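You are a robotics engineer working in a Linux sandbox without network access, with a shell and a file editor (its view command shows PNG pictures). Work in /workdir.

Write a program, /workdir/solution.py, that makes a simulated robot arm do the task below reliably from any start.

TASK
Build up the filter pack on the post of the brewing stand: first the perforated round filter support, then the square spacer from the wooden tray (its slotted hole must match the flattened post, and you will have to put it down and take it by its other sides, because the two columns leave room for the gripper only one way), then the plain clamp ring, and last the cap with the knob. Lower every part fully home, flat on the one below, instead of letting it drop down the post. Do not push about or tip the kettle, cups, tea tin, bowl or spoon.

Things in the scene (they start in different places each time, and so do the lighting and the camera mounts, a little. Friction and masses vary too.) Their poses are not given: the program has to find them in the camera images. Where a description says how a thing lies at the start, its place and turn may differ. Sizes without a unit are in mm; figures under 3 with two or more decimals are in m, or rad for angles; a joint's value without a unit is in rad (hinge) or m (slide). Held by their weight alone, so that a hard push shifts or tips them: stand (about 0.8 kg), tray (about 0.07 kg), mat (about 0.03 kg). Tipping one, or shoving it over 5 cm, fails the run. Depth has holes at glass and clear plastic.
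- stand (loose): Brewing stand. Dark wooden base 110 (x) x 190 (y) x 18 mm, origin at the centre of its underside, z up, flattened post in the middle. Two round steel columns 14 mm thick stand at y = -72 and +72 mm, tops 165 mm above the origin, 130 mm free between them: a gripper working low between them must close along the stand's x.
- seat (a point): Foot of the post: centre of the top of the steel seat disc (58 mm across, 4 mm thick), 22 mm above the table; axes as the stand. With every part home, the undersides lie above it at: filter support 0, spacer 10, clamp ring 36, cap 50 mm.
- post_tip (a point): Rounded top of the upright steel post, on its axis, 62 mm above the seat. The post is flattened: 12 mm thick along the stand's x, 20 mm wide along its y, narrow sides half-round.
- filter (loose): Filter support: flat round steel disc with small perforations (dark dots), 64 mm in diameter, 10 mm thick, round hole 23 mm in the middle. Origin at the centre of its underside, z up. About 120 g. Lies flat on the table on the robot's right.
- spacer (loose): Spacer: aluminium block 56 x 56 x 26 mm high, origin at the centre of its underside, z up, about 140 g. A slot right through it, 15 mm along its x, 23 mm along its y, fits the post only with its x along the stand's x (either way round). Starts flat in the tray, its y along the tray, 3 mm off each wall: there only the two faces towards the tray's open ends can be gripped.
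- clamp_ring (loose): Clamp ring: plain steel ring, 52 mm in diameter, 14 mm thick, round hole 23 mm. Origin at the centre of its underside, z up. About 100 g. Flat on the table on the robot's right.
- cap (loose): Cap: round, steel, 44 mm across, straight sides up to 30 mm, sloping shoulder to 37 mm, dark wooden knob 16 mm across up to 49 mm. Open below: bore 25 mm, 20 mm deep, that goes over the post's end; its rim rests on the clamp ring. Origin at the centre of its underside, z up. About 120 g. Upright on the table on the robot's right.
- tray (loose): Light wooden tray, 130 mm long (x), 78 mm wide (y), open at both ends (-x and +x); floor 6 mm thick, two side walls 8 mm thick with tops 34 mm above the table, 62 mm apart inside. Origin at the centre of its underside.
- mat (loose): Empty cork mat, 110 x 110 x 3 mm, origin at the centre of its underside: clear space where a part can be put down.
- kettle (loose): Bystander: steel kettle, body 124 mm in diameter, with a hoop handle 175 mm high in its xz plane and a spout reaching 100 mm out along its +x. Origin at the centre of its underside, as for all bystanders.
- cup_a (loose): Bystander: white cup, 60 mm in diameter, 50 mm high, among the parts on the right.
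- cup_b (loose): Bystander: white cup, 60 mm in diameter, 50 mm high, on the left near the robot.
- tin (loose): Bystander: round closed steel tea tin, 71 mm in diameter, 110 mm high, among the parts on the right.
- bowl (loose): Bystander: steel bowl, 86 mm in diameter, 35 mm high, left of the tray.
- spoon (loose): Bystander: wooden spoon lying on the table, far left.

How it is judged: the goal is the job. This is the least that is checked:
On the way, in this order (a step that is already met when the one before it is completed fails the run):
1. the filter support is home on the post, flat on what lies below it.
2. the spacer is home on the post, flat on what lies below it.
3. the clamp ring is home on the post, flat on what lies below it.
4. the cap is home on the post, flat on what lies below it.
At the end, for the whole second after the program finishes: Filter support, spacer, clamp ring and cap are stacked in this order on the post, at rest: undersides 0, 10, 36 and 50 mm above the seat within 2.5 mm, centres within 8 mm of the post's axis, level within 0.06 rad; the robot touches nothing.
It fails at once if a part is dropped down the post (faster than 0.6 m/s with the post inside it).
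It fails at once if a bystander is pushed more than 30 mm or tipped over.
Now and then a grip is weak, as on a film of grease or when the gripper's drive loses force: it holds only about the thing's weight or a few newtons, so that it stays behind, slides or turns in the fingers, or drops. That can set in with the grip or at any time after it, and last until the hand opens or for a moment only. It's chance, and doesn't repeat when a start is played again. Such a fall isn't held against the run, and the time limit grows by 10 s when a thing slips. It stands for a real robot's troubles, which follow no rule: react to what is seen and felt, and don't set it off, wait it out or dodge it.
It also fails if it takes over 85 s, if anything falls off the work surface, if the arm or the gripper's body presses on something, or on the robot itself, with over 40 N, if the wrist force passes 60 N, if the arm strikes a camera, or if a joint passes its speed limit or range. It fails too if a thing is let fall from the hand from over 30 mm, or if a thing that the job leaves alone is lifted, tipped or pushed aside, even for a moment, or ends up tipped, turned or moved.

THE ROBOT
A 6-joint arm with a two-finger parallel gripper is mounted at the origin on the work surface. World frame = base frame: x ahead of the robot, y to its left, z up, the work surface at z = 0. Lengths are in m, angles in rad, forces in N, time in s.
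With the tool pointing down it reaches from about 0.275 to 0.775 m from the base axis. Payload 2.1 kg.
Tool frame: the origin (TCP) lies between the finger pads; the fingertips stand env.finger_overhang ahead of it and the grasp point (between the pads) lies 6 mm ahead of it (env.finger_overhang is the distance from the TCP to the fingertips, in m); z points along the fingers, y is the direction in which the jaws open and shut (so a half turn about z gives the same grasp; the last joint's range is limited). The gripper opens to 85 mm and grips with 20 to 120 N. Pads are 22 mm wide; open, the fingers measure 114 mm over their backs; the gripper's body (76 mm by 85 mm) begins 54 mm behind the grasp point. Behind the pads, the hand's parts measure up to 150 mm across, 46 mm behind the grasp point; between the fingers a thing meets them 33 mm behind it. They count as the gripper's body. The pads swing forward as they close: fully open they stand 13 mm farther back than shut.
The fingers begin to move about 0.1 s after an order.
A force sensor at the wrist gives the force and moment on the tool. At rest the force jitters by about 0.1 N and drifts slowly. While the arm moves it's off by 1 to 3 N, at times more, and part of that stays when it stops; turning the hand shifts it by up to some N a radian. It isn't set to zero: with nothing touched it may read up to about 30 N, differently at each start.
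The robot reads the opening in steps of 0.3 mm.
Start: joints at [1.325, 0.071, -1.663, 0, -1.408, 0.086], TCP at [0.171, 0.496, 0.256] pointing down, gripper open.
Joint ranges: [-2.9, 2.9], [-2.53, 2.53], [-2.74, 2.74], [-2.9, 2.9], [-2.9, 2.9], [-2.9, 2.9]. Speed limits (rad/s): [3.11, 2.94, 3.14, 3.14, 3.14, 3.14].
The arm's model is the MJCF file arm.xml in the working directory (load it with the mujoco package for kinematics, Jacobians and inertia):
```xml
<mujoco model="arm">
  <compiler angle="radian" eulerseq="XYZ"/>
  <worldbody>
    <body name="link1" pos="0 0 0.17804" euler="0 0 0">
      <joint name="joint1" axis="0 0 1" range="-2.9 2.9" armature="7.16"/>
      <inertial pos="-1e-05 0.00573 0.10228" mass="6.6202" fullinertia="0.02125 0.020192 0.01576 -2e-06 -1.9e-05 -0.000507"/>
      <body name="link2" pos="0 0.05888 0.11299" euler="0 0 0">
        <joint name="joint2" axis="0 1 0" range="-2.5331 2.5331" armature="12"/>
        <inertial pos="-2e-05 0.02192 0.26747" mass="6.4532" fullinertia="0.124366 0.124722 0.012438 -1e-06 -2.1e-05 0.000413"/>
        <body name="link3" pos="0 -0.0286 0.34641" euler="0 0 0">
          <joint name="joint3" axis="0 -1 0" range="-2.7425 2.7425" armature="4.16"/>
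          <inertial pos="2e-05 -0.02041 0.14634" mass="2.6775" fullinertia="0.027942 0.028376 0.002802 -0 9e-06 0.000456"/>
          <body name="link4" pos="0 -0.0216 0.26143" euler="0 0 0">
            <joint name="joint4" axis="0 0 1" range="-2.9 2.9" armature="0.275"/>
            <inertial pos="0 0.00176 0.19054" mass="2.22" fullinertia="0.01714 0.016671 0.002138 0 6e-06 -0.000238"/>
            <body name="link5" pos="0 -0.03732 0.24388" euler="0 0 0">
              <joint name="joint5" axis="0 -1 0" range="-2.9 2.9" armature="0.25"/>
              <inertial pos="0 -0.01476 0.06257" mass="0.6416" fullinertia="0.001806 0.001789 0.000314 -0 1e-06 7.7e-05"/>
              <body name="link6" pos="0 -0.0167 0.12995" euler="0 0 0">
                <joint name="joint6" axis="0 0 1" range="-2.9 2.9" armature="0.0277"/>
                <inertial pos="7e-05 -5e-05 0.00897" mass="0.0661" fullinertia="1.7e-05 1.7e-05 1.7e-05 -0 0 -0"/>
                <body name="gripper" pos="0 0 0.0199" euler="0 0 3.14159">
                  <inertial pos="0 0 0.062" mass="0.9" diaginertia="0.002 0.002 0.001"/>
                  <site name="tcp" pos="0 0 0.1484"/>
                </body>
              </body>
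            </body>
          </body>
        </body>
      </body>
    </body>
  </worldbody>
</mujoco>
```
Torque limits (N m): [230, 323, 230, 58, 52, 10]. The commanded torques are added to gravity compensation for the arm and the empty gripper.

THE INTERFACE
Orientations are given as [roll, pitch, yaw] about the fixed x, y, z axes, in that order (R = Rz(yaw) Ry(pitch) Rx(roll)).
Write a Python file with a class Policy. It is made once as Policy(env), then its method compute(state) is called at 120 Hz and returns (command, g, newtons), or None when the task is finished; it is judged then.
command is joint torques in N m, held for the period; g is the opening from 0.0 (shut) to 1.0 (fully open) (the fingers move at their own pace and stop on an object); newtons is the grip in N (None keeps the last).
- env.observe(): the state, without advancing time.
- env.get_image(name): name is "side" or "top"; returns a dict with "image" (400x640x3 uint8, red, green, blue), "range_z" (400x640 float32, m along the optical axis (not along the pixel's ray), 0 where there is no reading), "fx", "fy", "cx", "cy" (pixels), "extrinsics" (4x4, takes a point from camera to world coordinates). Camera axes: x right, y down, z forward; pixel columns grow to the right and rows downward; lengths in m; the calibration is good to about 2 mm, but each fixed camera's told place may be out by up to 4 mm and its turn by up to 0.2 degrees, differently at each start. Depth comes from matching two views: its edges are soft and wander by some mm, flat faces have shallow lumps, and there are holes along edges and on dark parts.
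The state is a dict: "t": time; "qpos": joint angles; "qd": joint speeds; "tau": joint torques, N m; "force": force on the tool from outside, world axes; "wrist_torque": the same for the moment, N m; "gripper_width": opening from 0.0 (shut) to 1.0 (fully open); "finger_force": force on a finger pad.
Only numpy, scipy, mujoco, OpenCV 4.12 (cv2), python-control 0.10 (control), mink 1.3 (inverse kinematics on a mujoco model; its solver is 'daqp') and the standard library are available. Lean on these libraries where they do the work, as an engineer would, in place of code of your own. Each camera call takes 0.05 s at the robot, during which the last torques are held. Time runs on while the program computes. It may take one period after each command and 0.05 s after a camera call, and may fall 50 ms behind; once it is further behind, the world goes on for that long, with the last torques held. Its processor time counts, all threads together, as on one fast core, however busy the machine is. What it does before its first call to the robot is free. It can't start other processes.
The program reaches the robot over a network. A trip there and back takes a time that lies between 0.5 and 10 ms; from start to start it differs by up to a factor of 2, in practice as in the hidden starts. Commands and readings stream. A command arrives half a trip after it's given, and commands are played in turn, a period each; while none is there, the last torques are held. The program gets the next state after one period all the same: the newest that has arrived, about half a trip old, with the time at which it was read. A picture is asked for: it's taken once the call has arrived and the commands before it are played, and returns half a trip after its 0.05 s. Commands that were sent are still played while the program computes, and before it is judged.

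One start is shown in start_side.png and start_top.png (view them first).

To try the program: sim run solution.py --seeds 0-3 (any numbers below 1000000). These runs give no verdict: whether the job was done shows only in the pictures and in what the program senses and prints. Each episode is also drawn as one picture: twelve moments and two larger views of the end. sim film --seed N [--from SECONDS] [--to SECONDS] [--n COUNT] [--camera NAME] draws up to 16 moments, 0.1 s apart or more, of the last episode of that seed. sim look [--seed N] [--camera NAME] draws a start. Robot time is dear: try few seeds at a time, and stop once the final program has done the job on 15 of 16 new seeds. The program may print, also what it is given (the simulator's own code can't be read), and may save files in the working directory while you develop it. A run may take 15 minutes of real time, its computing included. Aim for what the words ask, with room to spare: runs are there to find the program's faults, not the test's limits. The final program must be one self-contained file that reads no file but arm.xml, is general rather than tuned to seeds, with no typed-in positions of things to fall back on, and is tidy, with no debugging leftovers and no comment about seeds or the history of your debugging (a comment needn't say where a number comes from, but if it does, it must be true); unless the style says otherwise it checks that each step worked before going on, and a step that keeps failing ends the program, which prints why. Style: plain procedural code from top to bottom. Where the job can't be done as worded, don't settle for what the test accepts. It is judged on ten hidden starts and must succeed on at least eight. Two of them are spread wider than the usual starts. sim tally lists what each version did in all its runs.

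View /workdir/start_side.png

View /workdir/start_top.png

```bash
cd /workdir; ls -la; sim --help; sim run --help; sim look --help; sim film --help; nproc; python -V
```

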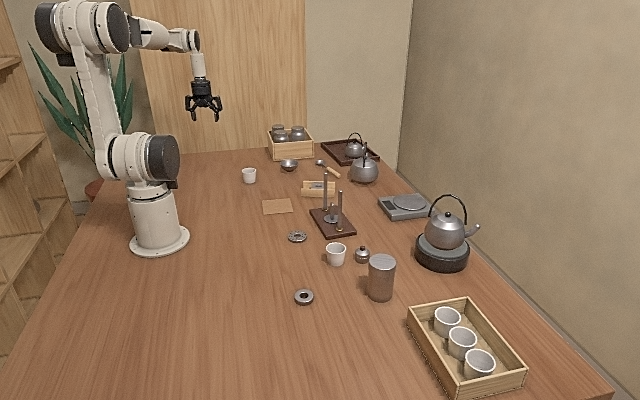

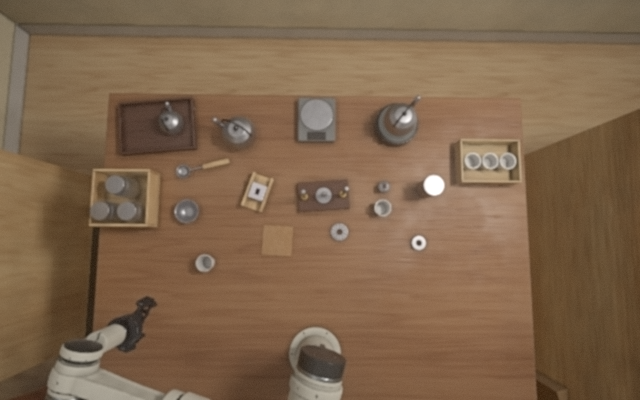

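```text
total 700
drwxr-xr-x  3 agent agent   4096 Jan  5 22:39 .
drwxr-xr-x 23 root  root    4096 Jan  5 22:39 ..
-rw-r--r--  1 agent agent   2074 Jan  1  1970 arm.xml
drwxr-xr-x  2 agent agent   4096 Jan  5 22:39 pics
-rw-r--r--  1 agent agent 390446 Jan  1  1970 start_side.png
-rw-r--r--  1 agent agent 304538 Jan  1  1970 start_top.png
usage: sim [-h] {run,look,film,tally} ...

positional arguments:
  {run,look,film,tally}

options:
  -h, --help            show this help message and exit
usage: sim run [-h] [--seeds SEEDS] [--film] program

positional arguments:
  program

options:
  -h, --help     show this help message and exit
  --seeds SEEDS
  --film
usage: sim look [-h] [--seed SEED] [--camera CAMERA]

options:
  -h, --help       show this help message and exit
  --seed SEED
  --camera CAMERA
usage: sim film [-h] [--seed SEED] [--from START] [--to STOP] [--n N]
                [--camera CAMERA]

options:
  -h, --help       show this help message and exit
  --seed SEED
  --from START
  --to STOP
  --n N
  --camera CAMERA
4
Python 3.13.15
```

```bash
cd /workdir; mkdir -p data; cat > grab.py <<'E'
import numpy as np, pickle, time, os
class Policy:
    def __init__(s, env):
        s.env=env
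        print([a for a in dir(env) if not a.startswith('_')], env.finger_overhang)
        print(env.observe())
        d={n:[env.get_image(n) for i in range(4)] for n in ('top','side')}
        print(env.observe())
        for n in d: print({k:v for k,v in d[n][0].items() if k not in('image','range_z')})
        pickle.dump(d,open('data/g_%d.pkl'%time.time_ns(),'wb'))
    def compute(s,st): return None
E
time sim run grab.py --seeds 0; ls -la data pics; sim tally
```

```text
seed 0: ran (1.71 s)
  peaks (forces smoothed over 0.04 s; joint_speed as a share of its limit): {'wrist_N': 0.02, 'joint_speed': 0.0}
  printed:
    ['Unreachable', 'finger_overhang', 'get_image', 'observe'] 0.025
    {'t': 0.0, 'qpos': array([ 1.32449752e+00,  7.09433098e-02, -1.66374177e+00,  6.86971596e-05,
           -1.40770428e+00,  8.64935169e-02]), 'qd': array([ 4.61723132e-04, -2.66810302e-04, -9.32070041e-04, -3.86234225e-04,
           -7.68076176e-04, -2.98925263e-05]), 'tau': array([ 1.95780831e-02, -2.40999223e+01,  2.13769594e+01, -8.05752386e-01,
           -3.18908302e-03,  9.70086023e-03]), 'force': array([  5.83535723,  11.06827254, -18.52996053]), 'wrist_torque': array([ 0.27537097, -0.34620371, -0.1194435 ]), 'finger_force': 0.0, 'gripper_width': 0.9983021077283372}
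    {'t': 0.4083, 'qpos': array([ 1.32449661e+00,  7.09429091e-02, -1.66374239e+00,  6.77409354e-05,
           -1.40770075e+00,  8.64989308e-02]), 'qd': array([-8.18039633e-04, -8.32758337e-04, -2.23755502e-04,  2.83152762e-05,
            6.15273419e-04,  4.99405020e-04]), 'tau': array([ 2.61089586e-02, -2.41017897e+01,  2.13655436e+01, -7.96668158e-01,
            1.94475139e-02,  3.86385746e-03]), 'force': array([  5.65780215,  10.96063416, -18.44944224]), 'wrist_torque': array([ 0.2816378 , -0.34883985, -0.12144382]), 'finger_force': 0.0, 'gripper_width': 0.9983021077283372}
    {'fx': 362.18875779967584, 'fy': 362.18875779967584, 'cx': 317.4538533492592, 'cy': 202.5745484160376, 'extrinsics': array([[-0.0059087 , -0.99156242,  0.1294954 ,  0.3857274 ],
           [-0.9999811 ,  0.00563865, -0.00245194, -0.00627533],
           [ 0.00170108, -0.12950744, -0.99157699,  1.32824344],
           [ 0.        ,  0.        ,  0.        ,  1.        ]])}
    {'fx': 398.48570417031914, 'fy': 398.48570417031914, 'cx': 319.59231511017845, 'cy': 200.5054273155697, 'extrinsics': array([[ 0.96620297, -0.11056722,  0.23286629,  0.23600694],
           [-0.25759916, -0.44818971,  0.85601908, -1.17297991],
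           [ 0.00972063, -0.88707433, -0.46152425,  0.70598722],
           [ 0.        ,  0.        ,  0.        ,  1.        ]])}
1 run
data:
total 14012
drwxr-xr-x 2 agent agent     4096 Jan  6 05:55 .
drwxr-xr-x 4 agent agent     4096 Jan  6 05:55 ..
-rw-r--r-- 1 agent agent 14338714 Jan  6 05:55 g_1799214953796734607.pkl

pics:
total 8
drwxr-xr-x 2 agent agent 4096 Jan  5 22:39 .
drwxr-xr-x 4 agent agent 4096 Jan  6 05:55 ..
version 1, grab.py: 1 runs, on seeds 0; peak wrist force 0 N, highest fall 0 mm, largest shift of a thing to be left alone 0 mm
The program as it stands hasn't run.

real	0m9.734s
user	0m0.062s
sys	0m0.010s
```

```bash
cd /workdir; mv data/g_*.pkl data/s0.pkl; sed -i '/print/d' grab.py; sim run grab.py --seeds 1-9 | grep seed; i=1; for f in $(ls data/g_*); do mv $f data/s$i.pkl; i=$((i+1)); done; ls data; python -c "import matplotlib; print('mpl')"
cat > v.py <<'E'
import pickle,numpy as np,cv2
d=pickle.load(open('data/s0.pkl','rb'))
out=[]
for n,(x0,y0) in (('top',(230,155)),('side',(230,160))):
    f=d[n][0]; Z=np.array([g['range_z'] for g in d[n]])
    print(n,'temporal std',np.median(Z.std(0)[150:300,200:450]), np.array([g['image'] for g in d[n]]).std(0).mean())
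    v,u=np.mgrid[:400,:640]; z=f['range_z']
    P=np.stack([(u-f['cx'])/f['fx']*z,(v-f['cy'])/f['fy']*z,z],-1)@f['extrinsics'][:3,:3].T+f['extrinsics'][:3,3]
    h=P[...,2]; print(np.median(h[270:320,220:280]),h[270:320,220:280].std())
    c=cv2.applyColorMap(np.clip((h+.01)/.07*255,0,255).astype('u1'),cv2.COLORMAP_TURBO); c[z==0]=0
    im=f['image'][...,::-1]
    out.append(np.hstack([cv2.resize(a[y0:y0+150,x0:x0+220],None,fx=4,fy=4,interpolation=cv2.INTER_NEAREST) for a in (im,c)]))
cv2.imwrite('a.png',np.vstack(out))
E
python v.py
```

View /workdir/a.png

```text
seed 1: ran (1.72 s)
seed 2: ran (1.71 s)
seed 3: ran (1.72 s)
seed 4: ran (1.72 s)
seed 5: ran (1.71 s)
seed 6: ran (1.72 s)
seed 7: ran (1.72 s)
seed 8: ran (1.72 s)
seed 9: ran (1.72 s)
s0.pkl
s1.pkl
s2.pkl
s3.pkl
s4.pkl
s5.pkl
s6.pkl
s7.pkl
s8.pkl
s9.pkl
mpl
top temporal std 0.0023162297 1.2789653159402181
0.008395616075291046 0.07613557929102203
side temporal std 0.0031140805 2.2279575813195454
0.003354288507546932 0.05278377527537239
```

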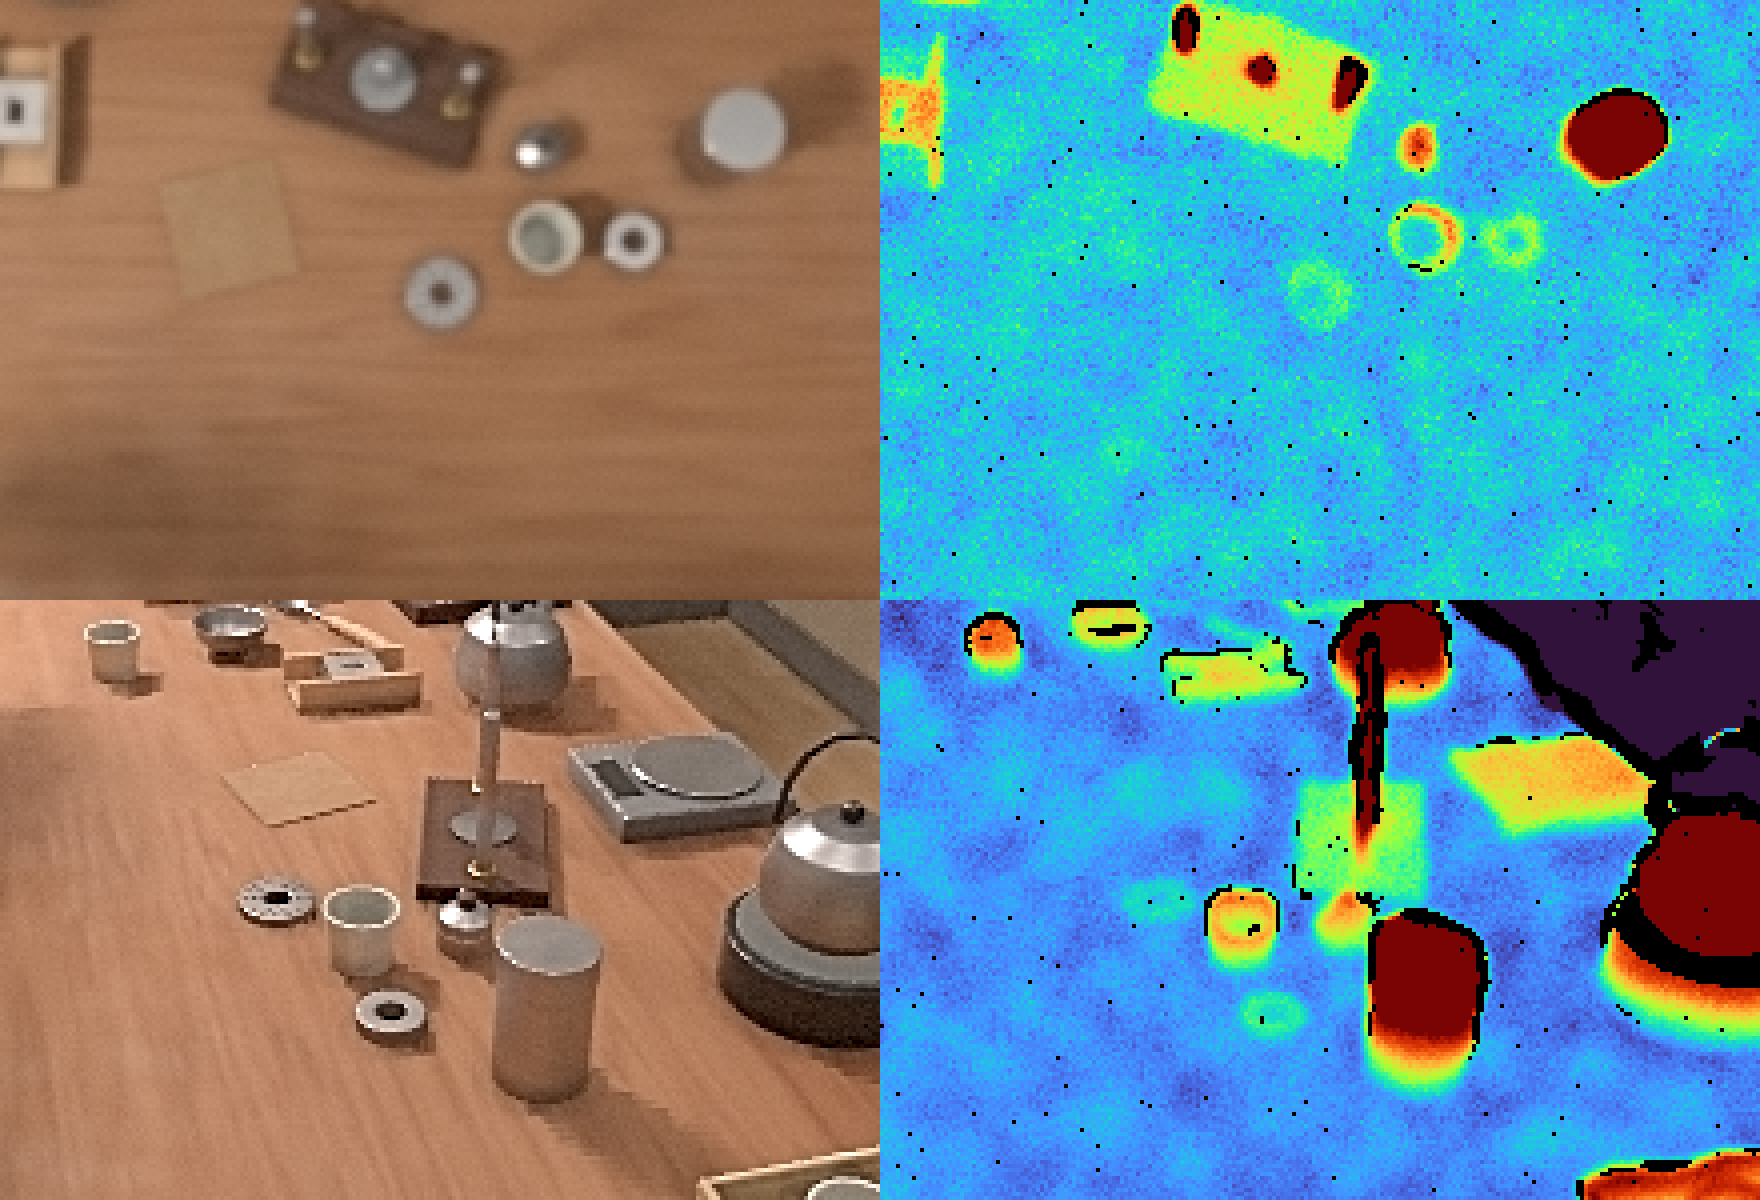

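```bash
cd /workdir; cat > v2.py <<'E'
import pickle,numpy as np,cv2
out=[];out2=[];out3=[]
for s in range(10):
    d=pickle.load(open(f'data/s{s}.pkl','rb'))
    f=d['top'][0]; im=np.mean([g['image'] for g in d['top']],0).astype('u1')[...,::-1]
    Z=np.array([g['range_z'] for g in d['top']]); z=Z.sum(0)/np.maximum((Z>0).sum(0),1)
    v,u=np.mgrid[:400,:640];E=f['extrinsics']
    P=np.stack([(u-f['cx'])/f['fx']*z,(v-f['cy'])/f['fy']*z,z],-1)@E[:3,:3].T+E[:3,3]
    m=(P[...,0]>.15)&(P[...,0]<.8)&(abs(P[...,1])<.6)&(abs(P[...,2])<.03)
    for k in range(3):
        A=np.c_[P[m][:,:2],np.ones(m.sum())]; c=np.linalg.lstsq(A,P[m][:,2],rcond=None)[0]
        h=P[...,2]-P[...,:2]@c[:2]-c[2]; m&=abs(h)<.006
    print(s,c.round(4),h[m].std(),E[:3,3].round(3),f['fx'],f['cx'],f['cy'])
    X,Y=np.meshgrid(np.arange(.85,.2,-.0016),np.arange(.6,-.6,-.0016),indexing='ij')
    Q=(np.stack([X,Y,0*X+.01],-1)-E[:3,3])@E[:3,:3]
    U=(Q[...,0]/Q[...,2]*f['fx']+f['cx']).astype('f4');V=(Q[...,1]/Q[...,2]*f['fy']+f['cy']).astype('f4')
    out.append(cv2.remap(im,U,V,cv2.INTER_CUBIC))
    c=cv2.applyColorMap(np.clip((h+.01)/.07*255,0,255).astype('u1'),cv2.COLORMAP_TURBO); c[z==0]=0
    out2.append(cv2.remap(c,U,V,cv2.INTER_NEAREST))
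    out3.append(cv2.resize(d['side'][0]['image'][130:340,170:520,::-1],None,fx=2,fy=2,interpolation=cv2.INTER_CUBIC))
for o,n in((out,'a'),(out2,'b'),(out3,'c')): cv2.imwrite(n+'.png',np.vstack([np.hstack(o[i:i+2]) for i in range(0,10,2)]))
E
python v2.py
```

View /workdir/a.png

View /workdir/b.png

View /workdir/c.png

```text
0 [0.0013 0.0012 0.0078] 0.0020761456540504446 [ 0.386 -0.006  1.328] 362.18875779967584 317.4538533492592 202.5745484160376
1 [ 0.0056  0.0008 -0.0011] 0.0021595611245993043 [0.38  0.021 1.354] 362.18875779967584 317.4538533492592 202.5745484160376
2 [ 0.0015  0.0041 -0.0043] 0.0021468645680608796 [0.371 0.004 1.351] 362.18875779967584 317.4538533492592 202.5745484160376
3 [ 0.0014 -0.0013 -0.0007] 0.002137838026106824 [0.394 0.005 1.355] 362.18875779967584 317.4538533492592 202.5745484160376
4 [ 0.0027  0.     -0.0038] 0.0021359776655749557 [ 0.371 -0.009  1.355] 362.18875779967584 317.4538533492592 202.5745484160376
5 [0.0021 0.0011 0.0023] 0.00212561084532905 [0.38  0.016 1.342] 362.18875779967584 317.4538533492592 202.5745484160376
6 [ 0.0025 -0.0027  0.0017] 0.002116890298370548 [ 0.408 -0.01   1.343] 362.18875779967584 317.4538533492592 202.5745484160376
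7 [ 0.004  -0.0001 -0.0006] 0.002097962930037883 [ 0.368 -0.005  1.334] 362.18875779967584 317.4538533492592 202.5745484160376
8 [0.0006 0.0006 0.0073] 0.002156787321599176 [0.402 0.014 1.345] 362.18875779967584 317.4538533492592 202.5745484160376
9 [ 0.0033 -0.0001 -0.0022] 0.0021610712403647815 [0.379 0.002 1.355] 362.18875779967584 317.4538533492592 202.5745484160376
```

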